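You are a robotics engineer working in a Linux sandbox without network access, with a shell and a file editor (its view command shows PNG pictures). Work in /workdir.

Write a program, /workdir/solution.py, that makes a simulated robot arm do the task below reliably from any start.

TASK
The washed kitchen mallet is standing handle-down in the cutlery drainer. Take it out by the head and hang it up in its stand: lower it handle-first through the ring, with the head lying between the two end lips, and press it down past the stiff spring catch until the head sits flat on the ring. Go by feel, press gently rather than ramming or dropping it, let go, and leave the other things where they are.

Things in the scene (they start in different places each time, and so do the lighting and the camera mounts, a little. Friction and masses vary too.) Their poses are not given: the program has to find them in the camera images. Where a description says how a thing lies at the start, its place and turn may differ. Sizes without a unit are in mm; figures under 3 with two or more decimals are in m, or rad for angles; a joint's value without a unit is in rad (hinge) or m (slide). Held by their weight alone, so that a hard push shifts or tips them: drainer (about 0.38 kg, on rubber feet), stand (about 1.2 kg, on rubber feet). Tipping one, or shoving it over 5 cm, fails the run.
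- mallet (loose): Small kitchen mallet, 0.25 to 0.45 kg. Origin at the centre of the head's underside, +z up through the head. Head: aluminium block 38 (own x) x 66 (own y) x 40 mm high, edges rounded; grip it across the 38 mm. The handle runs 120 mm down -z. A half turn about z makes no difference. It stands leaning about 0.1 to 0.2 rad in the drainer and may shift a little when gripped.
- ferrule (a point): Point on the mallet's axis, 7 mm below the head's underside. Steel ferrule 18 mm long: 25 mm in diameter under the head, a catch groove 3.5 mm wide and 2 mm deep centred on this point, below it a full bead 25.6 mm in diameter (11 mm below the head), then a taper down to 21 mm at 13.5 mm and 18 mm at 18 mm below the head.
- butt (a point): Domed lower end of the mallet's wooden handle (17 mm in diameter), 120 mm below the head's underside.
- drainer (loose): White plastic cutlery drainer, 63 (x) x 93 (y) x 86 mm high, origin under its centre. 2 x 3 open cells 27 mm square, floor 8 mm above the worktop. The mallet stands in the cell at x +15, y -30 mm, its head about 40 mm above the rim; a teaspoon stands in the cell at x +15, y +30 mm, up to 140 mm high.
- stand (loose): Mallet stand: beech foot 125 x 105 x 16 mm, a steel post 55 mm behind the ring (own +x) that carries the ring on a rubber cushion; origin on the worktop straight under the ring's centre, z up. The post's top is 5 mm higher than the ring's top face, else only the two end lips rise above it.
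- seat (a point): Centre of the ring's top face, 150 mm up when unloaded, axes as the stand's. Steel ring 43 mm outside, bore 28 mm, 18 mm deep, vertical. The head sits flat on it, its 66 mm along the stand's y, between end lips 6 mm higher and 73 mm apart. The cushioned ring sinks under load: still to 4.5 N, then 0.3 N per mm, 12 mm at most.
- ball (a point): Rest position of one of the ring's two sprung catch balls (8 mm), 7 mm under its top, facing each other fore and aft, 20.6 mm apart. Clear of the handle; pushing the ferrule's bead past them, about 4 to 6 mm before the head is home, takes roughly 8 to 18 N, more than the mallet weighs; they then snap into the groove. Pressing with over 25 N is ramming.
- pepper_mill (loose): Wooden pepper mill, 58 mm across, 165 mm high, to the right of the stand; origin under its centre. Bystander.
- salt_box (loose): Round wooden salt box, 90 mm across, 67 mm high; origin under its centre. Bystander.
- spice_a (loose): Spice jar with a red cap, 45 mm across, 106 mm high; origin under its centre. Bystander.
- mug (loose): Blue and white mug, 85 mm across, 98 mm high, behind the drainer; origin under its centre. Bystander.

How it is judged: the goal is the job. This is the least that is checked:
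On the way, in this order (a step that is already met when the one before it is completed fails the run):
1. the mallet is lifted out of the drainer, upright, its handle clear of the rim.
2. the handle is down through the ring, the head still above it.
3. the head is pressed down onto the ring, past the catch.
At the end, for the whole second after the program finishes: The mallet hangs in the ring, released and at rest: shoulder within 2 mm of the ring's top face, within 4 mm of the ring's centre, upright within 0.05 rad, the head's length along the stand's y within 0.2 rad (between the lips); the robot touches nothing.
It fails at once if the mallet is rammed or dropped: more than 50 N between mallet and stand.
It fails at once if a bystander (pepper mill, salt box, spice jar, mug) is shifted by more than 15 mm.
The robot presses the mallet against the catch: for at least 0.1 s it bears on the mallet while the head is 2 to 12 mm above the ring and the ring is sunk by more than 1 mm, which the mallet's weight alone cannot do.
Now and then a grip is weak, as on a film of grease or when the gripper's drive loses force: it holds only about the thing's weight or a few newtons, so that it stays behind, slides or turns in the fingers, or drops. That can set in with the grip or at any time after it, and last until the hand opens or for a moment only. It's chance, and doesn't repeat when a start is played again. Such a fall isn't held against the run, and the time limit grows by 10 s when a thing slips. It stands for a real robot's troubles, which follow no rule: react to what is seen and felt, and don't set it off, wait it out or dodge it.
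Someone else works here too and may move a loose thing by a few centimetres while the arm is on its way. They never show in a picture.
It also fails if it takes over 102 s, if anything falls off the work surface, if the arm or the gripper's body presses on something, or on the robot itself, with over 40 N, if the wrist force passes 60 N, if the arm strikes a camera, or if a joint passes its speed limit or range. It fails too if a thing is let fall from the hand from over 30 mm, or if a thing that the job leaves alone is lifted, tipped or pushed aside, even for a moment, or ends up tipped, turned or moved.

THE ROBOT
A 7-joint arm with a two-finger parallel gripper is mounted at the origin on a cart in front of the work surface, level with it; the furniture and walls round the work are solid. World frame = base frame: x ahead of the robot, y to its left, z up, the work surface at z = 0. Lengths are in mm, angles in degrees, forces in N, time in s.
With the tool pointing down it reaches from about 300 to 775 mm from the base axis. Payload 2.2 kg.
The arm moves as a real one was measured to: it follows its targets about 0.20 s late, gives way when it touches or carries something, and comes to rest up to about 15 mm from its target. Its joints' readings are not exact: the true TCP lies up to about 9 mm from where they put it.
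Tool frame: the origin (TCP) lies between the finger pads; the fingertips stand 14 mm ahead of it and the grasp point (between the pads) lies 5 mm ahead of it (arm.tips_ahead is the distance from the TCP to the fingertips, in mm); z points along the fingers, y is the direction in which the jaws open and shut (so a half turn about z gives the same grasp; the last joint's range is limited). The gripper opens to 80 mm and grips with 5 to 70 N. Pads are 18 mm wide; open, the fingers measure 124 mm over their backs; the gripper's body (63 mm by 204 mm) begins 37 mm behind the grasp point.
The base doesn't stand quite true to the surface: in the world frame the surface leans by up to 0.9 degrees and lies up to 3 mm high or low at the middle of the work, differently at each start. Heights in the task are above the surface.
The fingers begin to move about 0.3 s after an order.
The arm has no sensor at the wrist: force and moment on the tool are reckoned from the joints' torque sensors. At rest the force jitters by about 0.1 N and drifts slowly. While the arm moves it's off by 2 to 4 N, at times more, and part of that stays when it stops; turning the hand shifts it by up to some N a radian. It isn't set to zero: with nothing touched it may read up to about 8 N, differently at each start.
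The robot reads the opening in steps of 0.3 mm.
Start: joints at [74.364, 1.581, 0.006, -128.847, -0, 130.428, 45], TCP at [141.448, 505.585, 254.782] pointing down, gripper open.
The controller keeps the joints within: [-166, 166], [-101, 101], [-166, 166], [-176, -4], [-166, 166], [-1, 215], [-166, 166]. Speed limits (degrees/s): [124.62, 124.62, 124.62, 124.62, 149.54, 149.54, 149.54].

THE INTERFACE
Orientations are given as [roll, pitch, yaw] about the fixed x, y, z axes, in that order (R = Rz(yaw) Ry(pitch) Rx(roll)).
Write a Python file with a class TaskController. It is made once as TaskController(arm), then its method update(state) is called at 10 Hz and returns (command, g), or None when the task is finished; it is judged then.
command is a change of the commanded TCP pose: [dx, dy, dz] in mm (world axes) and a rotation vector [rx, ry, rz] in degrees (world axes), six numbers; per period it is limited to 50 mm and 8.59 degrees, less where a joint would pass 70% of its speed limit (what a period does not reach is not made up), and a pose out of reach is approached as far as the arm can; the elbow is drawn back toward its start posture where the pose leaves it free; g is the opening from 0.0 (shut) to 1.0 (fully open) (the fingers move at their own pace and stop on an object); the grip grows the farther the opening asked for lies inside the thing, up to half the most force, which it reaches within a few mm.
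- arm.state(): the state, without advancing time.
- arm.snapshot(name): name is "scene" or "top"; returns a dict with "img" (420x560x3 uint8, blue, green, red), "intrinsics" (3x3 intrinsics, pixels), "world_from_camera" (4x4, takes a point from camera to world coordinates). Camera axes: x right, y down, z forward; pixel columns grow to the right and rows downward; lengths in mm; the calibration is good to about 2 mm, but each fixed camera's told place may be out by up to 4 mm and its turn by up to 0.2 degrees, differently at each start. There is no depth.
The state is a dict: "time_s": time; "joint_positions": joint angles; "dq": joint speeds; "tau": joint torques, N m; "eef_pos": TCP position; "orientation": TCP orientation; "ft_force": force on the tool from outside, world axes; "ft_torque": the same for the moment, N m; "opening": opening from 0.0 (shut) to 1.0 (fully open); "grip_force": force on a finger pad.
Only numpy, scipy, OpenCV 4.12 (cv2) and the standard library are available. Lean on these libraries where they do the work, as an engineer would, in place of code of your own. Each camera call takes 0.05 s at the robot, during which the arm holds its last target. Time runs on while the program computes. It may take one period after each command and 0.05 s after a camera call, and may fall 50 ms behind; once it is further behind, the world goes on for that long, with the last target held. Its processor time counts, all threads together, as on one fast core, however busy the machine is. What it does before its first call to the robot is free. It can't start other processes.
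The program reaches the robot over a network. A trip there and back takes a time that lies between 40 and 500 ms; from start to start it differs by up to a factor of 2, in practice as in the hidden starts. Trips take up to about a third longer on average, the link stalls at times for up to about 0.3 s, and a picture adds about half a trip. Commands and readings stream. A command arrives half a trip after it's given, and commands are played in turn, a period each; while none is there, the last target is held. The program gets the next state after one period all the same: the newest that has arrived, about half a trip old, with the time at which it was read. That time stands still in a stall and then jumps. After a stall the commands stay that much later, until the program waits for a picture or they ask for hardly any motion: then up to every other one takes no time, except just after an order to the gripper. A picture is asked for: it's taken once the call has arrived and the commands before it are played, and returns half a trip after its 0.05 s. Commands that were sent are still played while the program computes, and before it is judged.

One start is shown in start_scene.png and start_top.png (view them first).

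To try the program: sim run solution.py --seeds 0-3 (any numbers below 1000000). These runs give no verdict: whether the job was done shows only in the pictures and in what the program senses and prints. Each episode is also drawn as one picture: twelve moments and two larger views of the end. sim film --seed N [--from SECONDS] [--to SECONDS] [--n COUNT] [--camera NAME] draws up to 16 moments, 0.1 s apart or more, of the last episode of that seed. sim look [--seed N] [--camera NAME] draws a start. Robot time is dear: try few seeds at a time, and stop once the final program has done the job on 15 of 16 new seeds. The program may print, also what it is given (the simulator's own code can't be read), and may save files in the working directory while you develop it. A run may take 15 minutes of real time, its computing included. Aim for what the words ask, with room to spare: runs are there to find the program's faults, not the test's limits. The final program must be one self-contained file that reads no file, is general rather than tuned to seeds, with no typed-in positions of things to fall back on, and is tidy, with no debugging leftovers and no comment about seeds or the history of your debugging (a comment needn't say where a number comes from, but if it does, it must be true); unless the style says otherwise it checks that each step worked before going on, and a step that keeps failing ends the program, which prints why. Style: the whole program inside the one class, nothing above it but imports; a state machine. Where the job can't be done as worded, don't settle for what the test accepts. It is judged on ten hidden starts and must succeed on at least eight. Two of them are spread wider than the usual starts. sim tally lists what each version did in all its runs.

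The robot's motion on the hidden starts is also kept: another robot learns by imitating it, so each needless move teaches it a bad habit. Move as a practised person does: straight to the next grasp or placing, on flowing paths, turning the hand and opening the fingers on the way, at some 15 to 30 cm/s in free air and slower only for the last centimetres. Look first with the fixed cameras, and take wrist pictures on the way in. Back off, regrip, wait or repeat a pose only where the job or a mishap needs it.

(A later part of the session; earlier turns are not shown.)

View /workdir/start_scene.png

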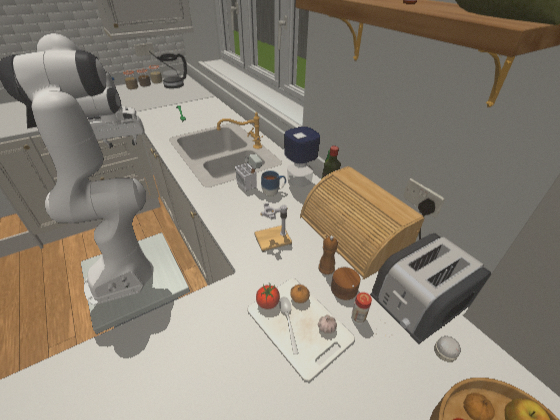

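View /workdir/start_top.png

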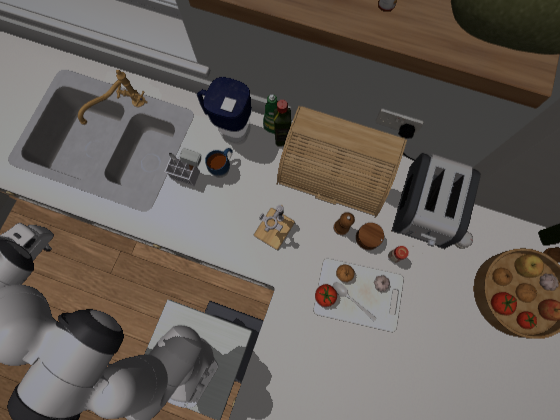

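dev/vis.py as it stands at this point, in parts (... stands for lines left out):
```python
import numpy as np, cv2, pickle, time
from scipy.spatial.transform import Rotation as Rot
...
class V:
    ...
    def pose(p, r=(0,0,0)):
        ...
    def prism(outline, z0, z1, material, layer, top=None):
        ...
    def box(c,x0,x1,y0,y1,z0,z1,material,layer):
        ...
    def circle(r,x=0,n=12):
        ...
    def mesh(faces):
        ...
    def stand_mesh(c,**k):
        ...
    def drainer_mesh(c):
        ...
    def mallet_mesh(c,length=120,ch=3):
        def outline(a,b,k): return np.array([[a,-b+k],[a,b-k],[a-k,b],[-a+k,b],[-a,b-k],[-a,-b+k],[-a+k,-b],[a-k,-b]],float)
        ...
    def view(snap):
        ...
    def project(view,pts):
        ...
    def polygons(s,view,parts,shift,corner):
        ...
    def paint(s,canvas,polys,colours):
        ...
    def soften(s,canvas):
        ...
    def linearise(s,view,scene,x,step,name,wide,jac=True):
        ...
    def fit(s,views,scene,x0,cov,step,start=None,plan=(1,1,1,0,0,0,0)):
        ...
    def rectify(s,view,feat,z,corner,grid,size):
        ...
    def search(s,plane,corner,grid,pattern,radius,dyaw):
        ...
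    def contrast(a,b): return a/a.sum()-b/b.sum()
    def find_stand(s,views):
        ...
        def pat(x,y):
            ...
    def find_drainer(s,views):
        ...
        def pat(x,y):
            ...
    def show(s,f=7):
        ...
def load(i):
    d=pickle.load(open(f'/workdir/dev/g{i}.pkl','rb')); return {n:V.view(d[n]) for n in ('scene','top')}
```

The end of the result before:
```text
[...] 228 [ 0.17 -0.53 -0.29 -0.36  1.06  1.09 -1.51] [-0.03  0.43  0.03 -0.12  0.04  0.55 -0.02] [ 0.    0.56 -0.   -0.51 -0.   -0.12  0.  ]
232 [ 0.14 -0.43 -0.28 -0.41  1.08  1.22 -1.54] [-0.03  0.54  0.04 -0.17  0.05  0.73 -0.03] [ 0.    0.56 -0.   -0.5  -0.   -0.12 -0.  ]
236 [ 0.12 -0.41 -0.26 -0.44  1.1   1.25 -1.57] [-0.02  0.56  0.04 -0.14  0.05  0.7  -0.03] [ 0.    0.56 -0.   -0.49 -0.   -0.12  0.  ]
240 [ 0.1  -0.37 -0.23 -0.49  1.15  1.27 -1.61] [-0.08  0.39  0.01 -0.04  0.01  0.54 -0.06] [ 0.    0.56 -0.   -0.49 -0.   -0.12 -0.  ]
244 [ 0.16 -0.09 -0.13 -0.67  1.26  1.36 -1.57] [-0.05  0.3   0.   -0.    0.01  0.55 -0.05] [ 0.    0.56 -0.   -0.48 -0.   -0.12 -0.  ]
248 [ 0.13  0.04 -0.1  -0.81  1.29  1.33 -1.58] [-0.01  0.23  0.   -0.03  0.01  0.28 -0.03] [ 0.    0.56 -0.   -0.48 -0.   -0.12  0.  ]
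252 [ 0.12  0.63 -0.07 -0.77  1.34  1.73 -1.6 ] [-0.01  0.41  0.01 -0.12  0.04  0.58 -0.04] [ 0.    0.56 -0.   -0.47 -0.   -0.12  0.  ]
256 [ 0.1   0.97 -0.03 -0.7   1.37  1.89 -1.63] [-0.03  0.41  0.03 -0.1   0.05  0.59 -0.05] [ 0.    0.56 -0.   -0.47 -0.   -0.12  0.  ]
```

```bash
cd /workdir; cat > solution.py <<'E'
import cv2
import numpy as np
from scipy.spatial.transform import Rotation


class TaskController:
    """Takes the mallet out of the drainer and presses it into its stand.

    A state machine: each state is a generator that yields once per control
    period and returns the name of the next state.

        survey -> reach -> grasp -> lift -> carry -> thread -> press -> release -> confirm

    Things are located by drawing simple models of them and fitting these to the
    pictures. The hand is fitted in the same pictures, so that the errors of the
    cameras and of the joint readings cancel. Units: mm, rad, N, s.
    """

    PERIOD = 0.1
    MAX_TRIES = 5

    # Things
    HANDLE = 120.0
    HEAD_WIDTH = 38.0
    RING_TOP = 150.0
    RING_SINK = 12.0
    GRIP_HEIGHT = 29.0      # TCP above the head's underside
    HOVER = 55.0            # TCP above the grasp for the last look
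    RING_CLEARANCE = 24.0   # butt above the ring while it is carried
    PRESS_FORCE = 20.0

    # Arm
    LINKS = ((0, 333, 0), (0, 0, -90), (0, 316, 90), (82.5, 0, 90),
             (-82.5, 384, -90), (0, 0, 90), (88, 0, 90))    # a, d, alpha (degrees)
    DEAD_BAND = np.radians([0.2, 0.5, 0.2, 0.8, 0.9, 1.0, 1.2])
    SAG = 5.0               # under the mallet's weight
    LAG = 4                 # periods from a command to the reading that shows it
    TOOL_AXES = np.array([[0, 1, 0, 0], [1, 0, 0, 0], [0, 0, -1, 0], [0, 0, 0, 1.0]])

    # Pictures
    SUBPIXELS = 4
    BLUR = 0.5
    PIXEL_NOISE = 25.0
    OPPONENT = np.array([[0.33, -0.9, -0.5], [0.34, 0, 1], [0.33, 0.9, -0.5]], np.float32)

    def __init__(self, arm):
        cv2.setNumThreads(1)
        self.arm = arm
        self.stand_mesh = self.make_stand()
        self.drainer_mesh = self.make_drainer()
        self.mallet_mesh = self.make_mallet(self.HANDLE)
        self.stub_mesh = self.make_mallet(42.0)
        self.palm_mesh, self.finger_mesh = self.make_hand()

        self.shift = {"scene": np.zeros(2), "top": np.zeros(2)}   # calibration errors, pixels
        self.stand = None       # x, y, z, yaw
        self.drainer = None     # x, y, z, yaw, then the mallet in its cell: x, y, lean x, y, yaw
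        self.drainer_view = None
        self.bias = np.zeros(3)             # seen minus reported TCP position
        self.bias_cov = np.eye(3) * 5.0 ** 2
        self.hold = None        # bias, then the mallet in the hand: along, up, swing, roll
        self.hold_cov = None
        self.nudge = np.zeros(3)
        self.seat_z = None

        self.reading = None
        self.goal = None        # where the reported TCP should be
        self.goals = []
        self.aim = None
        self.commanded = None
        self.trim = np.zeros(6)
        self.slack = np.zeros(7)
        self.sag = 0.0
        self.in_contact = False
        self.jaws = 1.0

        self.tries = {}
        self.state = "survey"
        self.action = self.survey()

    def update(self, state):
        self.reading = state
        if self.goal is None:
            self.goal = self.aim = self.commanded = self.tcp()
        while True:
            try:
                next(self.action)
                return self.servo(), self.jaws
            except StopIteration as finished:
                self.state = finished.value
            if self.state == "done":
                return None
            self.action = getattr(self, self.state)()

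    def retry(self, state, why):
        """The state to go on with after a mishap; ends the program if it keeps happening."""
        self.tries[state] = self.tries.get(state, 0) + 1
        if self.tries[state] >= self.MAX_TRIES:
            print(f"Giving up: {why}, {self.MAX_TRIES} times.")
            return "done"
        print(f"Trying again: {why}.")
        return state

    # ------------------------------------------------------------------ states

    def survey(self):
        """Find the stand, the drainer and the mallet with both cameras."""
        views = self.look("scene", "top")
        if not (self.locate_stand(views) and self.locate_drainer(views)):
            yield
            return self.retry("survey", "the stand or the drainer is not to be seen")
        return "reach"

    def reach(self):
        """Bring the open hand over the head, and see where both really are."""
        self.jaws, self.sag, self.in_contact = 1.0, 0.0, False
        hover = self.grasp_pose(self.HOVER)
        via = [self.grasp_pose(self.HOVER + 45)[:3, 3]] if self.distance(hover) > 120 else []
        yield from self.glide(hover, 290, via)
        yield from self.settle()
        views = self.look("scene")
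        if not self.track_drainer(views, "reach" in self.tries):
            return self.retry("reach", "the mallet is not to be seen in the drainer")
        self.locate_hand(views)
        if self.distance(self.grasp_pose(self.HOVER)) > 22:
            return self.retry("reach", "the mallet has moved")
        return "grasp"

    def grasp(self):
        """Come down over the head, along its lean, and shut the fingers."""
        free = self.force()
        for _ in self.chain(self.glide(self.grasp_pose(0), 110, [self.grasp_pose(35)[:3, 3]]),
                            self.settle(40)):
            if self.force()[2] - free[2] > 8:
                yield from self.back_off(self.HOVER - 15)
                return self.retry("reach", "a finger landed on something")
            yield
        if not (yield from self.shut()):
            self.jaws = 1.0
            yield from self.pause(0.6)
            yield from self.back_off(self.HOVER)
            return self.retry("reach", "the fingers did not get a firm hold of the head")
        self.assume_hold(self.standing_mallet(self.drainer))
        return "lift"

    def lift(self):
        """Draw the handle up the middle of its cell, setting the mallet upright."""
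        self.sag = self.SAG
        cell = (self.planar(self.drainer) @ [15, -30, 0, 1])[:3]
        top = self.pose([*cell[:2], self.stand[2] + self.RING_TOP + self.RING_CLEARANCE],
                        (0, 0, self.stand[3]))
        for _ in self.chain(self.move_butt(top, 220, [cell + [0, 0, 40], cell + [0, 0, 80]], 0.6),
                            self.settle()):
            if not self.holding():
                return "lost"
            yield
        if not self.locate_held(self.look("top", "scene")):
            return "lost" if not self.holding() else "carry"
        return "carry"

    def carry(self):
        """Bring the butt over the ring, and see where both really are."""
        over = self.over_ring(self.RING_CLEARANCE)
        butt = self.held_butt(self.goal)[:3, 3]
        via = [butt + [0, 0, 12], over[:3, 3] + [0, 0, 25]]
        far = np.linalg.norm(butt - over[:3, 3]) > 80
        for _ in self.chain(self.move_butt(over, 280, via if far else []), self.settle()):
            if not self.holding():
                return "lost"
            yield
        views = self.look("scene")
        if not (self.track_stand(views) and self.locate_held(views)):
            return self.retry("carry", "the ring or the handle is not to be seen")
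        if np.linalg.norm(self.butt_offset()[:2]) > 20:
            return self.retry("carry", "the ring is not under the handle")
        return "thread"

    def thread(self):
        """Lower the handle through the ring until the ferrule is about to enter."""
        for _ in self.move_butt(self.over_ring(10), 50):
            if not self.holding():
                return "lost"
            yield
        for _ in range(12):
            if np.linalg.norm(self.butt_offset()[:2]) < 2.5:
                break
            yield
        free = self.force()
        forces = []
        for _ in self.chain(self.move_butt(self.over_ring(-14), 45, end_speed=45),
                            self.move_butt(self.over_ring(22 - self.HANDLE), 110,
                                           start_speed=45, end_speed=25)):
            if not self.holding():
                return "lost"
            forces.append(self.force() - free)
            push = np.mean(forces[-2:], axis=0)
            if push[2] > 5.5:
                return (yield from self.unblock(push))
            yield
        self.free_force = free + np.median(forces[-8:], axis=0)
        return "press"

    def unblock(self, push):
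        """The butt has landed on the ring: rise, and aim a little to the side."""
        if np.linalg.norm(push[:2]) > 2.5:
            self.nudge[:2] += 5 * push[:2] / np.linalg.norm(push[:2])
        else:
            sight = self.stand[:2] - self.drainer_view["eye"][:2]
            step = (7, -7, 13, -13, 0)[self.tries.get("carry", 0)]
            self.nudge[:2] = step * sight / np.linalg.norm(sight)
        yield from self.back_off(self.RING_CLEARANCE - self.butt_offset()[2])
        return self.retry("carry", "the handle did not enter the ring")

    def press(self):
        """Press down by feel, ever slower as the force grows, giving way sideways."""
        self.in_contact = True
        firm = 0
        for _ in range(80):
            push = self.force() - self.free_force
            gap = self.butt_offset()[2] + self.HANDLE + self.RING_SINK
            if gap < -9 or not self.holding():
                return self.retry("regrip", "the head slid in the fingers")
            firm = firm + 1 if push[2] > self.PRESS_FORCE - 1.5 else 0
            if firm >= 3:
                self.seat_z = self.tcp()[2, 3]
                return "release"
            side = push[:2] - np.clip(push[:2], -2, 2)
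            down = np.clip(0.13 * (self.PRESS_FORCE - push[2]), -1.0, 2.5)
            self.goal = self.pose([*np.clip(0.12 * side, -0.6, 0.6), -down]) @ self.goal
            yield
        return self.retry("regrip", "the ring did not push back")

    def release(self):
        """Let the cushion come back up, open the fingers and withdraw."""
        rest = self.goal.copy()
        rest[2, 3] = self.seat_z + self.RING_SINK - 3
        yield from self.glide(rest, 70)
        views = self.look("scene")
        if not self.track_stand(views) or np.linalg.norm(self.butt_offset()[:2]) > 16:
            self.in_contact = False
            yield from self.back_off(self.RING_CLEARANCE - self.butt_offset()[2])
            return self.retry("carry", "the handle is beside the ring")
        yield from self.let_go()
        yield from self.back_off(60)
        return "confirm"

    def confirm(self):
        """Check that the head lies on the ring."""
        yield from self.settle(40)
        self.hung = self.locate_hung(self.look("scene"))
        print("hung", self.hung)
        return "done"

    def regrip(self):
        return "done"
        yield

    def lost(self):
        yield from self.pause(1.0)
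        self.look("scene", "top")
        print("lost")
        return "done"

    # ------------------------------------------------------------------ poses

    @staticmethod
    def pose(position, rotation=(0, 0, 0)):
        result = np.eye(4)
        result[:3, :3] = cv2.Rodrigues(np.array(rotation, float))[0]
        result[:3, 3] = position
        return result

    @classmethod
    def planar(cls, x):
        return cls.pose(x[:3], (0, 0, x[3]))

    @staticmethod
    def difference(a, b):
        """Translation and rotation vector, in world axes, that take pose b to pose a."""
        turn = Rotation.from_matrix(a[:3, :3] @ b[:3, :3].T).as_rotvec()
        return np.r_[a[:3, 3] - b[:3, 3], turn]

    @classmethod
    def displaced(cls, start, change):
        result = cls.pose(start[:3, 3] + change[:3], change[3:])
        result[:3, :3] = result[:3, :3] @ start[:3, :3]
        return result

    def tcp(self):
        turn = Rotation.from_euler("xyz", self.reading["orientation"], degrees=True)
        return self.pose(self.reading["eef_pos"], turn.as_rotvec())

    def force(self):
        return np.array(self.reading["ft_force"])

    def opening(self):
        return 80.0 * self.reading["opening"]

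    def holding(self):
        return self.opening() > self.HEAD_WIDTH - 6

    def distance(self, target):
        return np.linalg.norm(target[:3, 3] - self.goal[:3, 3])

    def standing_mallet(self, x):
        lean = self.pose((15 + x[4], -30 + x[5], 50), (-x[7], x[6], 0))
        return self.planar(x) @ lean @ self.pose((0, 0, 78), (0, 0, x[8]))

    def grasp_pose(self, above):
        grip = self.standing_mallet(self.drainer) @ self.pose((0, 0, self.GRIP_HEIGHT + above))
        return self.pose(-self.bias) @ grip @ self.TOOL_AXES

    def in_hand(self, hold):
        """The mallet's pose in the tool frame."""
        swing = self.pose((0, 0, 0), (hold[5], hold[6], 0))
        return self.TOOL_AXES @ swing @ self.pose((0, hold[3], hold[4]))

    def held_butt(self, tcp):
        return (self.pose(self.hold[:3]) @ tcp @ self.in_hand(self.hold)
                @ self.pose((0, 0, -self.HANDLE)))

    def over_ring(self, height):
        return self.pose(self.nudge + [0, 0, self.RING_TOP + height]) @ self.planar(self.stand)

    def butt_offset(self):
        return self.held_butt(self.tcp())[:3, 3] - self.over_ring(0)[:3, 3]

    def assume_hold(self, mallet):
        """First guess of the hold, from where the mallet was when the fingers shut."""
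        hand = self.pose(self.bias) @ self.tcp() @ self.TOOL_AXES
        relative = np.linalg.inv(hand) @ mallet
        swing = Rotation.from_matrix(relative[:3, :3]).as_rotvec()[0]
        self.hold = np.r_[self.bias, (relative[:3, 3] @ relative[:3, :3])[1:], swing, 0]
        spread = np.vstack([np.eye(3), -mallet[:3, 1:3].T, np.zeros((2, 3))])
        self.hold_cov = (spread @ self.bias_cov @ spread.T
                         + np.diag(np.square([0.5, 0.5, 0.5, 2, 2, 0.06, 0.015])))

    # ------------------------------------------------------------------ motion

    def jacobian(self):
        frame, axes, origins = np.eye(4), [], []
        for (a, d, alpha), q in zip(self.LINKS, np.radians(self.reading["joint_positions"])):
            frame = (frame @ self.pose((a, 0, 0), (np.radians(alpha), 0, 0))
                     @ self.pose((0, 0, d), (0, 0, q)))
            axes.append(frame[:3, 2])
            origins.append(frame[:3, 3])
        levers = np.array(self.reading["eef_pos"]) - origins
        return np.vstack([np.cross(axes, levers).T, np.transpose(axes)])

    def servo(self):
        """The command for this period: the goal, plus allowances for sag and joint friction."""
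        self.goals = (self.goals or [self.goal] * (self.LAG + 2))[1:] + [self.goal]
        if not self.in_contact:
            error = self.difference(self.goals[1], self.tcp())
            travel = self.difference(self.goals[3], self.goals[0]) / (3 * self.PERIOD)
            # Along the way an error cannot be told from the link's delay, so it is left out.
            for part, slow in ((slice(0, 3), 10.0), (slice(3, 6), 0.03)):
                way = travel[part]
                error[part] -= way * (way @ error[part]) / (way @ way + slow ** 2)
            gain = 0.13 / (1 + (np.linalg.norm(travel[:3]) / 90) ** 2)
            limit = np.repeat([15.0, 0.06], 3)
            self.trim = np.clip(self.trim + gain * error, -limit, limit)
        aim = self.displaced(self.goal, self.trim)
        jacobian = self.jacobian()
        joint_step = np.linalg.pinv(jacobian) @ self.difference(aim, self.aim)
        self.slack = np.clip(self.slack + 2 * joint_step / self.DEAD_BAND, -1, 1)
        self.aim = aim
        target = self.displaced(aim, jacobian @ (self.slack * self.DEAD_BAND))
        target[2, 3] += self.sag
        step = self.difference(target, self.commanded)
        step /= max(1, np.linalg.norm(step[:3]) / 40, np.linalg.norm(step[3:]) / 0.12)
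        self.commanded = self.displaced(self.commanded, step)
        return np.r_[step[:3], np.degrees(step[3:])]

    def path(self, start, end, speed, via=(), turn_by=1.0, start_speed=0, end_speed=0):
        """Poses, one per period, along a Bezier curve; the turn is over at share turn_by of it."""
        curve = np.array([start[:3, 3], *via, end[:3, 3]])[:, None]
        u = np.linspace(0, 1, 60)[:, None]
        while len(curve) > 1:
            curve = (1 - u) * curve[:-1] + u * curve[1:]
        curve = curve[0]
        arc = np.r_[0, np.cumsum(np.linalg.norm(np.diff(curve, axis=0), axis=1) + 1e-6)]
        turn = self.difference(end, start)[3:]
        duration = max(arc[-1] / speed + 0.45 * (1 - (start_speed + end_speed) / (2 * speed)),
                       1.5 * np.linalg.norm(turn) / turn_by)
        t = (np.arange(int(np.ceil(duration / self.PERIOD))) + 0.5) * self.PERIOD
        ramp = min(0.5, duration / 2)
        pace = np.minimum(
            np.interp(self.ease(t / ramp), [0, 1], [start_speed, speed]),
            np.interp(self.ease(t[::-1] / ramp), [0, 1], [end_speed, speed]))
        for share in np.cumsum(pace) / pace.sum():
            position = [np.interp(share * arc[-1], arc, axis) for axis in curve.T]
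            yield self.displaced(start, np.r_[position - start[:3, 3],
                                              turn * min(1, share / turn_by)])

    @staticmethod
    def ease(u):
        u = np.clip(u, 0, 1)
        return u * u * (3 - 2 * u)

    @staticmethod
    def chain(*moves):
        for move in moves:
            yield from move

    def glide(self, target, *args, **kwargs):
        for self.goal in self.path(self.goal, target, *args, **kwargs):
            yield

    def move_butt(self, target, *args, **kwargs):
        """Like glide, for the lower end of the mallet in the hand."""
        to_tcp = np.linalg.inv(self.in_hand(self.hold) @ self.pose((0, 0, -self.HANDLE)))
        for butt in self.path(self.held_butt(self.goal), target, *args, **kwargs):
            self.goal = self.pose(-self.hold[:3]) @ butt @ to_tcp
            yield

    def back_off(self, height):
        yield from self.glide(self.tcp() @ self.pose((0, 0, -height)), 160)

    def pause(self, seconds):
        for _ in range(round(seconds / self.PERIOD)):
            yield

    def settle(self, speed=30.0):
        """Wait until the arm has all but caught up with its goal."""
        for _ in range(10):
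            velocity = self.jacobian()[:3] @ np.radians(self.reading["dq"])
            if np.linalg.norm(velocity) < speed and self.distance(self.tcp()) < 10:
                return
            yield

    def shut(self):
        """Shut the fingers; tells whether they hold the head firmly."""
        self.jaws = 0.0
        widths = []
        for _ in range(20):
            yield
            widths.append(self.opening())
            if self.reading["grip_force"] > 15 and np.ptp(widths[-2:]) < 0.7:
                return abs(widths[-1] - self.HEAD_WIDTH) < 4
        return False

    def let_go(self):
        self.jaws = 0.8
        for _ in range(15):
            yield
            if self.opening() > self.HEAD_WIDTH + 4:
                break
        self.sag, self.in_contact = 0.0, False

    # ------------------------------------------------------------------ finding things

    def look(self, *names):
        views = {}
        for name in names:
            shot = self.arm.snapshot(name)
            camera = np.array(shot["world_from_camera"])
            views[name] = {"name": name, "img": shot["img"], "eye": camera[:3, 3],
                           "matrix": np.array(shot["intrinsics"]) @ np.linalg.inv(camera)[:3]}
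        self.reading = self.arm.state()
        self.goals = []
        return views

    def project(self, view, points):
        q = np.asarray(points) @ view["matrix"][:, :3].T + view["matrix"][:, 3]
        return q[..., :2] / q[..., 2:] + self.shift[view["name"]]

    def pixels_per_mm(self, view, point):
        return (self.project(view, point + np.eye(3)) - self.project(view, point)).T

    @staticmethod
    def warmth(view):
        """How far each pixel's colour leans toward wood."""
        img = view["img"].astype(np.float32)
        return (img[..., 2] - img[..., 0]) / (img[..., 2] + img[..., 0] + 10)

    @staticmethod
    def rectify(view, feature, z, corner, cell, size):
        """A feature image laid out on the level plane at height z."""
        plane = np.array([[cell, 0, corner[0]], [0, cell, corner[1]], [0, 0, z], [0, 0, 1]])
        return cv2.warpPerspective(feature, view["matrix"] @ plane, size,
                                   flags=cv2.INTER_LINEAR | cv2.WARP_INVERSE_MAP)

    @staticmethod
    def search(plane, corner, cell, pattern, radius, yaw_step):
        """Score, x, y and yaw of the best match of a pattern of bright and dark regions."""
        n = int(radius / cell)
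        u, v = np.meshgrid(*[np.arange(-n, n + 1) * cell] * 2)
        found = []
        for yaw in np.radians(np.arange(-90, 90, yaw_step)):
            c, s = np.cos(yaw), np.sin(yaw)
            bright, dark = pattern(u * c + v * s, v * c - u * s)
            kernel = (bright / bright.sum() - dark / dark.sum()).astype(np.float32)
            _, score, _, at = cv2.minMaxLoc(cv2.matchTemplate(plane, kernel, cv2.TM_CCORR))
            found.append((score, *(corner + (np.array(at) + n) * cell), yaw))
        return max(found)

    def find_foot(self, views, corner, size):
        """Rough poses of the stand from its beech foot: one for each way round."""
        def outline(x, y):
            out = np.maximum(abs(x) - 62.5, abs(y) - 52.5)
            return (out < 0) & (out > -25), (out > 0) & (out < 20)

        plane = sum(self.rectify(view, np.clip((self.warmth(view) - 0.1) / 0.12, 0, 1),
                                 16, corner, 6, size) for view in views.values()) / len(views)
        score, x, y, yaw = self.search(plane, corner, 6, outline, 108, 9)
        if score < 0.35:
            return []
        return [np.array([x - 10 * np.cos(a), y - 10 * np.sin(a), 0, a])
                for a in yaw + np.pi / 2 * np.array([0, 1, -1, 2])]

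    def stand_scene(self, x):
        return [(self.stand_mesh, self.planar(x))]

    def drainer_scene(self, x):
        return [(self.drainer_mesh, self.planar(x)), (self.stub_mesh, self.standing_mallet(x))]

    def hand_scene(self, bias):
        hand = self.pose(bias) @ self.tcp()
        finger = self.pose((0, self.opening() / 2, 0))
        return [(self.palm_mesh, hand), (self.finger_mesh, hand @ finger),
                (self.finger_mesh, hand @ self.pose((0, 0, 0), (0, 0, np.pi)) @ finger)]

    def locate_stand(self, views):
        """Fit the stand in each picture, then split the result into its place and camera errors."""
        self.shift = {name: np.zeros(2) for name in views}
        guesses = self.find_foot(views, np.array([180, -600]), (120, 200))
        if not guesses:
            return False
        guess = self.likeliest(views, self.stand_scene, guesses)
        rows, pixels, yaws = [], [], []
        for name, view in views.items():
            x, _, misfit = self.fit({name: view}, self.stand_scene, guess,
                                    self.variances(20, 20, 0.1, 0.2), [1.5, 1.5, 0, 0.03])
            if misfit > 0.6:
                return False
            middle = np.array([0, 0, 80])
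            rows.append(self.pixels_per_mm(view, guess[:3] + middle))
            pixels.append(self.project(view, x[:3] + middle)
                          - self.project(view, guess[:3] + middle))
            yaws.append(x[3])
        level = [0, 0, 1 / 2.5]
        move = np.linalg.lstsq(np.vstack([*rows, level]), np.r_[np.ravel(pixels), 0], rcond=None)[0]
        self.shift = {name: seen - row @ move for name, row, seen in zip(views, rows, pixels)}
        self.stand = np.r_[guess[:3] + move, np.mean(yaws)]
        return True

    def track_stand(self, views):
        """Follow the stand, should it have been moved."""
        guesses = self.find_foot(views, self.stand[:2] - 210, (70, 70))
        if not guesses:
            return False
        guess = max(guesses, key=lambda g: np.cos(g[3] - self.stand[3]))
        guess[2] = self.stand[2]
        guess = self.likeliest(views, self.stand_scene, [self.stand, guess])
        x, _, misfit = self.fit(views, self.stand_scene, guess,
                                self.variances(20, 20, 0.1, 0.2), [1.5, 1.5, 0, 0.03])
        if misfit > 0.7:
            return False
        if np.linalg.norm(x[:2] - self.stand[:2]) > 2.5 or abs(x[3] - self.stand[3]) > 0.05:
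            self.stand = x
        return True

    def locate_drainer(self, views):
        """Find the drainer's bright grid from above, then fit it together with the mallet."""
        def grid(x, y):
            off = np.minimum(abs((x + 15) % 30 - 15), abs(y % 30 - 15))
            inside = (abs(x) < 33) & (abs(y) < 48)
            return inside * np.clip(1 - off / 4, 0, 1), inside & (off > 6)

        top = views["top"]
        white = top["img"].min(2)
        ridges = cv2.morphologyEx(np.log(white.astype(np.float32) + 20), cv2.MORPH_TOPHAT,
                                  np.ones((3, 3), np.uint8))
        ridges = np.minimum(ridges, 0.3) * (white > 0.7 * top["img"].max(2))
        corner = np.array([250, -500])
        density = cv2.blur(self.rectify(top, ridges, 86, corner, 3, (190, 340)), (23, 23))
        found = []
        for _ in range(4):
            at = cv2.minMaxLoc(density)[3]
            cv2.circle(density, at, 20, 0, -1)
            near = corner + 3 * np.array(at) - 100
            patch = self.rectify(top, ridges, 86, near, 2.5, (81, 81))
            found.append(self.search(patch, near, 2.5, grid, 58, 5))
        _, x, y, yaw = max(found)
        centre = np.array([x, y, 86])
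        centre[:2] -= np.linalg.solve(self.pixels_per_mm(top, centre)[:, :2], self.shift["top"])
        frame = self.planar([*centre, yaw])
        guesses = [np.r_[(frame @ [dx, dy, 0, 1])[:2], self.stand[2], yaw + half, 0, 0, *lean, 0]
                   for dx, dy in ((0, 0), (30, 0), (-30, 0), (0, 30), (0, -30))
                   for half in (0, -np.copysign(np.pi, yaw)) for lean in [(0, 0)]]
        return self.fit_drainer(views, self.likeliest(views, self.drainer_scene, self.leans(guesses)),
                                self.variances(5, 5, 3, 0.1, 1.5, 1.5, 0.08, 0.08, 0.2))

    @staticmethod
    def leans(guesses):
        """Each guess, with the mallet leaning into each corner of its cell."""
        return [np.r_[g[:4], 0, 0, a, b, g[8]] for g in guesses
                for a in (0.11, -0.11) for b in (0.11, -0.11)]

    def fit_drainer(self, views, guess, cov):
        x, _, misfit = self.fit(views, self.drainer_scene, guess, cov,
                                [1.5, 1.5, 1.5, 0.03, 1.5, 1.5, 0.03, 0.03, 0.05])
        if misfit > 0.7:
            return False
        self.drainer, self.drainer_view = x, views["scene"]
        return True

    def track_drainer(self, views, disturbed):
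        """Follow the drainer and the mallet, should they have been moved."""
        def detail(img):
            img = np.log(img.astype(np.float32) + 20) @ (self.OPPONENT * np.float32([1, 2, 2]))
            return cv2.GaussianBlur(img, (0, 0), 0.7) - cv2.GaussianBlur(img, (0, 0), 3)

        view, before = views["scene"], self.drainer
        low, high = self.window(view, self.drainer_scene(before), 1)
        start = np.maximum(low - 26, 0)
        patch = detail(self.drainer_view["img"])[low[1]:high[1], low[0]:high[0]]
        area = detail(view["img"])[start[1]:high[1] + 26, start[0]:high[0] + 26]
        scores = cv2.matchTemplate(area, patch, cv2.TM_CCOEFF_NORMED)
        scale = self.pixels_per_mm(view, before[:3] + [0, 0, 90])[:, :2]
        guesses = [before]
        for _ in range(3):
            at = cv2.minMaxLoc(scores)[3]
            cv2.circle(scores, at, 3, -1, -1)
            move = np.linalg.solve(scale, start + at - low)
            guesses += [before + np.r_[move, 0, turn, np.zeros(5)] for turn in (0, 0.2, -0.2)]
        guess = self.likeliest(views, self.drainer_scene, guesses)
        if disturbed:
            guess = self.likeliest(views, self.drainer_scene, [guess] + self.leans([guess]))
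        loose = (1.5, 1.5, 0.06, 0.06, 0.2) if disturbed else (0.3, 0.3, 0.01, 0.01, 0.03)
        if not self.fit_drainer(views, guess, self.variances(10, 10, 0.3, 0.15, *loose)):
            return False
        moved = self.difference(self.standing_mallet(self.drainer), self.standing_mallet(before))
        if not disturbed and np.linalg.norm(moved[:3]) < 4:
            self.drainer = before
        return True

    def locate_hand(self, views):
        """See how far the fingers are from where the joint readings put them."""
        cov = np.eye(3) * 5.0 ** 2
        bias, cov, _ = self.fit(views, self.hand_scene, np.zeros(3), cov, [1.5] * 3)
        self.bias, self.bias_cov = bias, cov + np.eye(3)

    def held_scene(self, hold):
        mallet = self.pose(hold[:3]) @ self.tcp() @ self.in_hand(hold)
        return [(self.mallet_mesh, mallet)] + self.hand_scene(hold[:3])

    def locate_held(self, views):
        """See how the mallet hangs in the hand."""
        cov = self.hold_cov + self.variances(1.5, 1.5, 1.5, 0.5, 2, 0.03, 0.005)
        self.hold, self.hold_cov, _ = self.fit({"scene": views["scene"]}, self.held_scene, self.hold, cov,
                                               [1.5] * 5 + [0.02] * 2)
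        return True

    def hung_scene(self, x):
        mallet = self.planar(self.stand) @ self.pose((0, 0, self.RING_TOP + x[0]), (0, 0, x[1]))
        return self.stand_scene(self.stand) + [(self.mallet_mesh, mallet)]

    def locate_hung(self, views):
        return self.fit(views, self.hung_scene, np.array([2.0, 0]), self.variances(6, 0.1), [1.5, 0.05])[::2]

    # ------------------------------------------------------------------ fitting models to pictures

    @staticmethod
    def variances(*deviations):
        return np.diag(np.square(deviations))

    def window(self, view, parts, margin):
        pixels = np.vstack([self.project(view, mesh["points"] @ at[:3, :3].T + at[:3, 3])
                            for mesh, at in parts])
        size = np.array(view["img"].shape[1::-1])
        low = np.clip(np.floor(pixels.min(0)).astype(int) - margin, 0, size - 10)
        return low, np.clip(np.ceil(pixels.max(0)).astype(int) + margin + 1, low + 10, size)

    def draw(self, canvas, view, parts, corner, colours):
        """Paint the faces that look toward the camera, layer by layer and from back to front."""
        faces, order, first = [], [], 0
        for mesh, at in parts:
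            pixels = self.project(view, mesh["points"] @ at[:3, :3].T + at[:3, 3]) - corner
            pixels = np.round(((pixels + 0.5) * self.SUBPIXELS - 0.5) * 16).astype(np.int32)
            sight = (view["eye"] - at[:3, 3]) @ at[:3, :3] - mesh["centres"]
            seen = np.flatnonzero((sight * mesh["normals"]).sum(1) > 0)
            order.append(1e4 * mesh["layers"][seen] - np.linalg.norm(sight[seen], axis=1))
            faces += [(pixels[mesh["spans"][i]], colours[first + mesh["shades"][i]]) for i in seen]
            first += len(mesh["materials"])
        canvas = canvas.copy()
        for i in np.argsort(np.concatenate(order)):
            cv2.fillConvexPoly(canvas, *faces[i], cv2.LINE_8, 4)
        return canvas

    def compare(self, view, parts, coarse, window=None):
        """Choose the colours with which the drawn parts best explain the picture."""
        low, high = window or self.window(view, parts, 6)
        img = view["img"][low[1]:high[1], low[0]:high[0]].astype(np.float32)
        rows, columns = img.shape[:2]
        materials = np.array([name for mesh, _ in parts for name in mesh["materials"]])
        count, sub = len(materials), self.SUBPIXELS

        blank = np.full((rows * sub, columns * sub), count, np.uint8)
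        labels = self.draw(blank, view, parts, low, range(count))
        pixel = (np.arange(rows * sub) // sub)[:, None] * columns + np.arange(columns * sub) // sub
        cover = np.bincount((pixel * (count + 1) + labels).ravel(),
                            minlength=rows * columns * (count + 1))
        cover = cover.reshape(rows, columns, -1).astype(np.float32) / sub ** 2
        cover = cv2.GaussianBlur(cover, (3, 3), self.BLUR)

        # The background is continued inward from the pixels round the parts.
        near = cv2.dilate(np.uint8(cover[..., -1] < 0.8), np.ones((5, 5), np.uint8)) > 0
        outside = np.float32(~near if coarse else cover[..., -1] > 0.99)
        reach = 4 if coarse else 1.5
        typical = np.median(img, axis=(0, 1))
        background = ((cv2.GaussianBlur(img * outside[..., None], (0, 0), reach) + 1e-3 * typical)
                      / (cv2.GaussianBlur(outside, (0, 0), reach)[..., None] + 1e-3))

        # Robust least squares, with faces of one material drawn toward one colour.
        shares = cover[near][:, :-1]
        wanted = img[near] - background[near] * cover[near][:, -1:]
        alike = materials[:, None] == materials
        tie = (np.eye(count) - alike / alike.sum(1)) * (1.0 if coarse else 0.3)
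        scale = 30.0 if coarse else 15.0
        weights = np.ones(len(shares))
        for _ in range(3):
            weighted = shares.T * weights
            colours = np.linalg.solve(weighted @ shares + tie + 1e-4 * np.eye(count),
                                      weighted @ wanted)
            residual = (wanted - shares @ colours) @ self.OPPONENT
            weights = 1 / (1 + (residual ** 2).sum(1) / scale ** 2)
        plain = (img[near] - typical) @ self.OPPONENT
        return {"corner": low, "near": near, "residual": residual, "weights": weights,
                "colours": np.clip(colours, 0, 255).tolist(), "background": background,
                "cost": -np.log(weights).sum(),
                "plain": np.log1p((plain ** 2).sum(1) / scale ** 2).sum()}

    def likeliest(self, views, scene, guesses):
        def misfit(x):
            matches = [self.compare(view, scene(x), True) for view in views.values()]
            return sum(m["cost"] for m in matches) / sum(m["plain"] for m in matches)

        return min(guesses, key=misfit)

    def fit(self, views, scene, prior, cov, steps, start=None):
        """Gauss-Newton fit of scene(x) to the pictures: x, its covariance and the misfit."""
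        x = np.array(prior if start is None else start, float)
        sub = self.SUBPIXELS
        for coarse in (True, True, True, False, False, False):
            information = np.linalg.inv(cov)
            gradient = information @ (prior - x)
            probes = [(i, step, scene(x + step * np.eye(len(x))[i]),
                       scene(x - step * np.eye(len(x))[i])) for i, step in enumerate(steps) if step]
            cost = plain = 0.0
            for view in views.values():
                match = self.compare(view, scene(x), coarse)
                canvas = cv2.resize(np.uint8(match["background"]), None, fx=sub, fy=sub,
                                    interpolation=cv2.INTER_NEAREST)
                slopes = np.zeros((len(x), match["residual"].size))
                for i, step, *pair in probes:
                    ahead, behind = (
                        cv2.resize(self.draw(canvas, view, parts, match["corner"], match["colours"]),
                                   None, fx=1 / sub, fy=1 / sub, interpolation=cv2.INTER_AREA)
                        for parts in pair)
                    change = cv2.GaussianBlur(np.float32(ahead) - behind, (3, 3), self.BLUR)
                    slopes[i] = (change[match["near"]] @ self.OPPONENT).ravel() / (2 * step)
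                weighted = slopes * np.repeat(match["weights"], 3) / self.PIXEL_NOISE ** 2
                information += weighted @ slopes.T
                gradient += weighted @ match["residual"].ravel()
                cost, plain = cost + match["cost"], plain + match["plain"]
            x += np.linalg.solve(information, gradient) * (1.6 if coarse else 1.3)
        return x, np.linalg.inv(information), cost / plain

    # ------------------------------------------------------------------ models

    @staticmethod
    def prism(outline, z0, z1, material, layer, top=None):
        """Faces of a convex prism: the top, the bottom, then the sides."""
        low = np.c_[outline, np.full(len(outline), z0)]
        high = np.c_[outline if top is None else top, np.full(len(outline), z1)]
        sides = [np.array([low[i - 1], low[i], high[i], high[i - 1]]) for i in range(len(low))]
        return [(corners, material, layer) for corners in [high, low[::-1], *sides]]

    @staticmethod
    def rectangle(x0, x1, y0, y1):
        return np.array([[x0, y0], [x1, y0], [x1, y1], [x0, y1]], float)

    @classmethod
    def box(cls, x0, x1, y0, y1, *rest):
        return cls.prism(cls.rectangle(x0, x1, y0, y1), *rest)

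    @staticmethod
    def circle(radius, x=0.0):
        angles = np.arange(12) * np.pi / 6
        return np.c_[x + radius * np.cos(angles), radius * np.sin(angles)]

    @staticmethod
    def mesh(faces):
        """Faces of one material that look about the same way share a shade."""
        corners, materials, layers = zip(*faces)
        normals = np.array([np.cross(c[1] - c[0], c[2] - c[1]) for c in corners])
        normals /= np.linalg.norm(normals, axis=1)[:, None]
        ends = np.cumsum([len(c) for c in corners])
        keys = [(m, *np.round(1.3 * n).astype(int)) for m, n in zip(materials, normals)]
        shades = sorted(set(keys))
        return {"points": np.vstack(corners), "normals": normals, "layers": np.array(layers),
                "spans": [slice(end - len(c), end) for c, end in zip(corners, ends)],
                "centres": np.array([c.mean(0) for c in corners]),
                "shades": [shades.index(key) for key in keys],
                "materials": [shade[0] for shade in shades]}

    def make_stand(self):
        faces = self.box(-52.5, 72.5, -52.5, 52.5, 3, 16, "beech", 0)
        for radius, *rest in ((11, 16, 20, "post", 1), (7, 20, 108, "post", 2),
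                              (11, 108, 131, "rubber", 3), (12, 131, 155, "steel", 5)):
            faces += self.prism(self.circle(radius, 55), *rest)
        faces += self.box(21, 45, -7, 7, 137, 148, "steel", 5)
        faces += self.box(-33, -21, -5, 5, 138, 148, "steel", 5)
        outer, inner = self.circle(21.7), self.circle(14.2)
        for i in range(12):
            segment = np.array([inner[i - 1], outer[i - 1], outer[i], inner[i]])
            top, _, bore, _, rim, _ = self.prism(segment, 132, 150, "steel", 5)
            faces += [(top[0], "steel", 6), bore, rim]
        for side in (1, -1):
            faces += self.box(-10, 10, *sorted((20 * side, 36.5 * side)), 141, 149, "steel", 5)
            faces += self.box(-10, 10, *sorted((36.5 * side, 41 * side)), 141, 156, "steel", 7)
        return self.mesh(faces)

    def make_drainer(self):
        faces = self.box(-31.5, 31.5, -46.5, 46.5, 1, 86, "wall", 3)[2:]
        faces += self.box(-31.5, 31.5, -46.5, 46.5, 1, 86, "cell", 0)[:1]
        for x in (-30, 0, 30):
            faces += self.box(x - 1.5, x + 1.5, -46.5, 46.5, 1, 86, "rim", 1)[:1]
        for y in (-45, -15, 15, 45):
            faces += self.box(-31.5, 31.5, y - 1.5, y + 1.5, 1, 86, "rim", 1)[:1]
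        return self.mesh(faces)

    def make_mallet(self, length):
        """The mallet, with as much of its handle as shows."""
        def octagon(a, b, cut):
            half = np.array([[a, cut - b], [a, b - cut], [a - cut, b], [cut - a, b]], float)
            return np.vstack([half, -half])

        full, small = octagon(19, 33, 3), octagon(16, 30, 1)
        faces = self.prism(small, 0, 3, "aluminium", 8, full)[1:]
        faces += self.prism(full, 3, 37, "aluminium", 8)[2:]
        top, _, *bevels = self.prism(full, 37, 40, "aluminium", 8, small)
        faces += [top, *bevels]
        faces += self.prism(self.circle(12.5), -13, 0, "ferrule", 4.6)[2:]
        faces += self.prism(self.circle(9), -18, -13, "ferrule", 4.4, self.circle(12.5))[2:]
        faces += self.prism(self.circle(8.6), 6 - length, -18, "wood", 4.2)[2:]
        tip = self.circle(3.5 if length == self.HANDLE else 8.6)
        faces += self.prism(tip, -length, 6 - length, "wood", 4, self.circle(8.6))[1:]
        return self.mesh(faces)

    def make_hand(self):
        """The gripper's body, and one finger with its pad's face at y = 0."""
        palm = self.box(-24, 24, -100, 100, -85, -32, "shell", 10)
        finger = self.box(-9, 9, 0, 8, -4, 13.6, "pad", 7)
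        finger += self.prism(self.rectangle(-10, 10, 4, 24), -34, -4, "finger", 7,
                             self.rectangle(-9, 9, 2, 14))
        return self.mesh(palm), self.mesh(finger)
E
cat > dev/wrap.py <<'E'

import pickle
_Base = TaskController
class TaskController(_Base):
    def __init__(s, arm):
        super().__init__(arm); s.log=[]; s.looks=[]; s.prev=None
    def keep(s):
        return {k:(v.copy() if hasattr(v,'copy') else v) for k,v in s.__dict__.items() if k in ('shift','stand','drainer','drainer_view','bias','bias_cov','hold','hold_cov','nudge','reading','state','goal','tries','fallen','grip')}
    def look(s,*n):
        v=super().look(*n); s.looks.append((v,s.keep())); return v
    def update(s,st):
        try: r=super().update(st)
        except Exception:
            import traceback; traceback.print_exc(); r=None
        if s.state!=s.prev:
            print('%s@%.1f'%(s.state,s.reading['time_s']),end=' '); s.prev=s.state
        s.log.append(dict(st=st,state=s.state,goal=s.goal,cmd=s.commanded,trim=s.trim.copy(),jaws=s.jaws,hold=s.hold,off=s.butt_offset() if s.hold is not None else np.zeros(3)))
        if r is None:
            k=int(abs(s.looks[0][0]['top']['eye'][0])*1e4); print('\nKEY',k)
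            pickle.dump(dict(log=s.log,looks=s.looks,end=s.keep()),open('/workdir/dev/k%d.pkl'%k,'wb'))
        return r
E
cat > dev/go.sh <<'E'
#!/bin/bash
cd /workdir; cat solution.py $2 dev/wrap.py > dev/trial.py
sim run dev/trial.py --seeds $1 > dev/last.log; cat dev/last.log >> dev/all.log
python3 - <<'P'
import re,os
t=open('/workdir/dev/last.log').read()
for blk in re.split(r'(?m)^(?=seed \d+:)',t):
    m=re.match(r'seed (\d+):',blk); k=re.search(r'KEY (\d+)',blk)
    if m and k: os.rename(f'/workdir/dev/k{k[1]}.pkl',f'/workdir/dev/r{m[1]}.pkl')
print('\n'.join(l.replace('(forces smoothed over 0.04 s; joint_speed as a share of its limit)','') for l in t.splitlines() if 'KEY' not in l and 'printed:' not in l and 'drawn' not in l))
P
E
chmod +x dev/go.sh
cat > dev/off.py <<'E'
import sys,pickle,time,cv2,numpy as np
sys.path.insert(0,'/workdir')
from solution import TaskController as T
np.set_printoptions(precision=2,suppress=True,linewidth=220)
class Arm:
    def __init__(s,d): s.d=d
    def snapshot(s,n): return s.d[n]
    def state(s): return s.d['state']
def pic(c,view,parts,f=5,size=(90,80)):
    m=c.compare(view,parts,False); lo=m['corner']; h,w=m['near'].shape
    img=view['img'][lo[1]:lo[1]+h,lo[0]:lo[0]+w]
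    can=cv2.resize(np.uint8(m['background']),None,fx=4,fy=4,interpolation=cv2.INTER_NEAREST)
    mod=cv2.resize(c.draw(can,view,parts,lo,m['colours']),(w,h),interpolation=cv2.INTER_AREA)
    o=[]
    for a in (img,mod):
        z=np.zeros(size+(3,),np.uint8); a=a[-size[0]:,:size[1]]; z[:a.shape[0],:a.shape[1]]=a
        o.append(cv2.resize(z,None,fx=f,fy=f,interpolation=cv2.INTER_NEAREST))
    return np.hstack(o)
def run(i): return pickle.load(open(f'/workdir/dev/r{i}.pkl','rb'))
def restore(k):
    c=T(None); c.__dict__.update({a:(b.copy() if hasattr(b,'copy') else b) for a,b in k.items()}); return c
if __name__=='__main__':
    res=pickle.load(open('/workdir/dev/res.pkl','rb'))
    for i in range(26):
        d=pickle.load(open(f'/workdir/dev/g{i}.pkl','rb')); c=T(Arm(d)); t=time.time(); v=c.look('scene','top')
        a=c.locate_stand(v); t1=time.time(); b=a and c.locate_drainer(v)
        print(i,a,b,c.stand,np.r_[c.shift['scene'],c.shift['top']],c.drainer,'%.1f'%np.linalg.norm(c.drainer[:2]-res[i][1][4:6]),'%.2f %.2f'%(t1-t,time.time()-t1))
E
export OMP_NUM_THREADS=1 OPENBLAS_NUM_THREADS=1; python3 dev/off.py
```

```text
0 True True [ 512.52 -147.46    0.32   -0.5 ] [-0.51 -0.16  0.43 -0.21] [548.41 307.92   1.46   0.23   0.76  -0.69   0.14  -0.13  -0.1 ] 2.7 0.18 0.87
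1 True True [440.07 -43.49  -0.31   0.25] [ 0.8   0.11 -0.56  0.44] [421.36 283.79   1.38   0.01   0.42   1.     0.15  -0.12   0.12] 1.2 0.25 1.16
2 True True [ 511.08 -138.38   -0.01   -0.42] [-0.89  0.24  0.54 -0.65] [453.09 261.24   2.44  -0.19   0.71   2.14   0.11   0.08  -0.14] 29.8 0.27 1.16
3 True True [ 437.55 -116.03   -0.52   -0.03] [-0.09  0.5  -0.13 -0.3 ] [451.05  65.56   0.34  -0.16   1.48  -0.2    0.11  -0.12   0.08] 6.2 0.27 1.22
4 True True [ 541.96 -175.45    0.23   -0.44] [ 0.01 -0.22  0.08  0.12] [466.63 220.4   -0.09  -0.14  -0.01  -2.06   0.14  -0.11   0.1 ] 1.5 0.27 1.21
5 True True [440.32 -96.22  -0.05  -0.28] [ 0.2  -0.   -0.13  0.13] [569.1   47.29   1.45  -0.23  -0.59  -0.54   0.12  -0.16  -0.03] 4.2 0.28 1.21
6 True True [474.05 -76.67   0.65  -0.16] [-0.18 -0.62  0.33  0.24] [446.03 100.86   2.06   0.36   1.12  -0.24   0.14  -0.14  -0.01] 2.4 0.28 1.24
7 True True [473.7   -7.18  -0.13  -0.32] [-0.31  0.21  0.12 -0.28] [532.07 265.07   4.7    0.32   1.78   0.73   0.09  -0.16   0.  ] 2.4 0.26 1.22
8 True True [ 468.87 -220.3     0.22    0.12] [ 0.53 -0.34 -0.22  0.53] [548.75  43.46  -0.63  -0.12   0.08  -1.17   0.12  -0.14   0.04] 1.5 0.16 0.78
9 True True [565.38 -89.66   0.06   0.12] [-0.88  0.18  0.61 -0.56] [444.31 183.6    2.2    0.36   0.02   0.05   0.14  -0.13  -0.14] 2.5 0.16 0.84
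10 True True [ 517.73 -199.46    0.67   -0.38] [ 0.08 -0.63  0.22  0.37] [466.85  61.31   3.99   0.34   0.57  -0.14   0.12  -0.16   0.03] 3.7 0.18 0.90
11 True True [ 398.38 -176.42   -0.63   -0.4 ] [ 0.16  0.53 -0.34 -0.18] [533.03 107.    -4.57  -2.75  -0.34   0.62  -0.15  -0.22  -0.09] 3.5 0.18 0.80
12 True True [ 552.93 -167.48   -0.52   -0.35] [ 0.21  0.45 -0.34 -0.11] [432.93 190.68  -4.37  -0.18   0.34   0.26   0.12  -0.14   0.14] 4.2 0.17 0.78
13 True True [580.83 -35.05  -0.11  -0.3 ] [-0.46  0.22  0.26 -0.34] [596.17 123.55   1.6    2.88  -0.1   -0.25   0.06  -0.13  -0.09] 0.5 0.17 0.78
14 True True [523.72 -87.04  -0.12   0.19] [ 0.29  0.03 -0.21  0.16] [416.35 285.56   0.03   0.25   0.4    0.33   0.12  -0.15  -0.09] 3.7 0.19 0.82
15 True True [ 514.48 -173.79   -0.73   -0.47] [ 0.57  0.53 -0.62  0.04] [465.43 213.82   5.89  -0.01   0.4   -0.47   0.12  -0.13   0.27] 4.0 0.17 0.81
16 True True [ 520.18 -111.84    0.79   -0.22] [ 0.11 -0.82  0.22  0.46] [522.33  89.06   0.59  -0.13   0.92   0.46   0.12  -0.13   0.12] 2.4 0.16 0.80
17 True True [502.07 -57.18   0.24  -0.1 ] [ 0.27 -0.31 -0.08  0.3 ] [425.61 118.35   1.71  -0.09   1.07  -0.61   0.12  -0.12   0.14] 1.9 0.17 0.78
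18 True True [496.47 -15.35  -0.62  -0.42] [ 0.65  0.47 -0.59  0.15] [577.36 156.     0.74  -2.99  -0.31  -0.09   0.15  -0.15  -0.14] 4.5 0.17 0.78
19 True True [ 426.5  -157.08   -1.29   -0.45] [-0.34  1.27 -0.28 -0.85] [469.26 231.54   3.89   0.11   0.74   0.11   0.11  -0.15   0.1 ] 6.7 0.17 0.80
20 True True [ 490.54 -180.02   -0.04    0.27] [ 0.2  -0.01 -0.14  0.13] [527.47 172.06  -0.14  -3.14   0.16   1.06  -0.07  -0.08   0.08] 3.0 0.27 1.28
21 True True [488.21 -61.14   0.48  -0.44] [-0.29 -0.44  0.35  0.04] [519.19 152.04   1.07  -0.19   1.5   -0.16   0.14  -0.12   0.17] 1.6 0.26 1.19
22 True True [ 486.32 -178.68   -0.32    0.26] [-0.39  0.37  0.16 -0.43] [468.1  135.37  -1.23   0.07   1.43   0.22   0.12  -0.14   0.  ] 2.4 0.27 1.22
23 True True [ 486.07 -198.37    0.53   -0.41] [-0.45 -0.37  0.49 -0.11] [599.11 290.75  -1.63  -0.12   1.22  -0.68   0.13  -0.13   0.06] 3.1 0.28 1.18
24 True True [ 519.27 -137.39   -1.07    0.22] [ 0.54  0.87 -0.68 -0.17] [572.52 217.19   1.93   2.96  -0.22  -0.23   0.09  -0.1   -0.03] 8.4 0.27 1.21
25 True True [497.53 -97.49  -0.74  -0.18] [ 0.31  0.62 -0.44 -0.1 ] [553.25  85.45   0.52  -2.89  -0.72   1.01   0.11  -0.16   0.01] 27.9 0.28 1.22
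```

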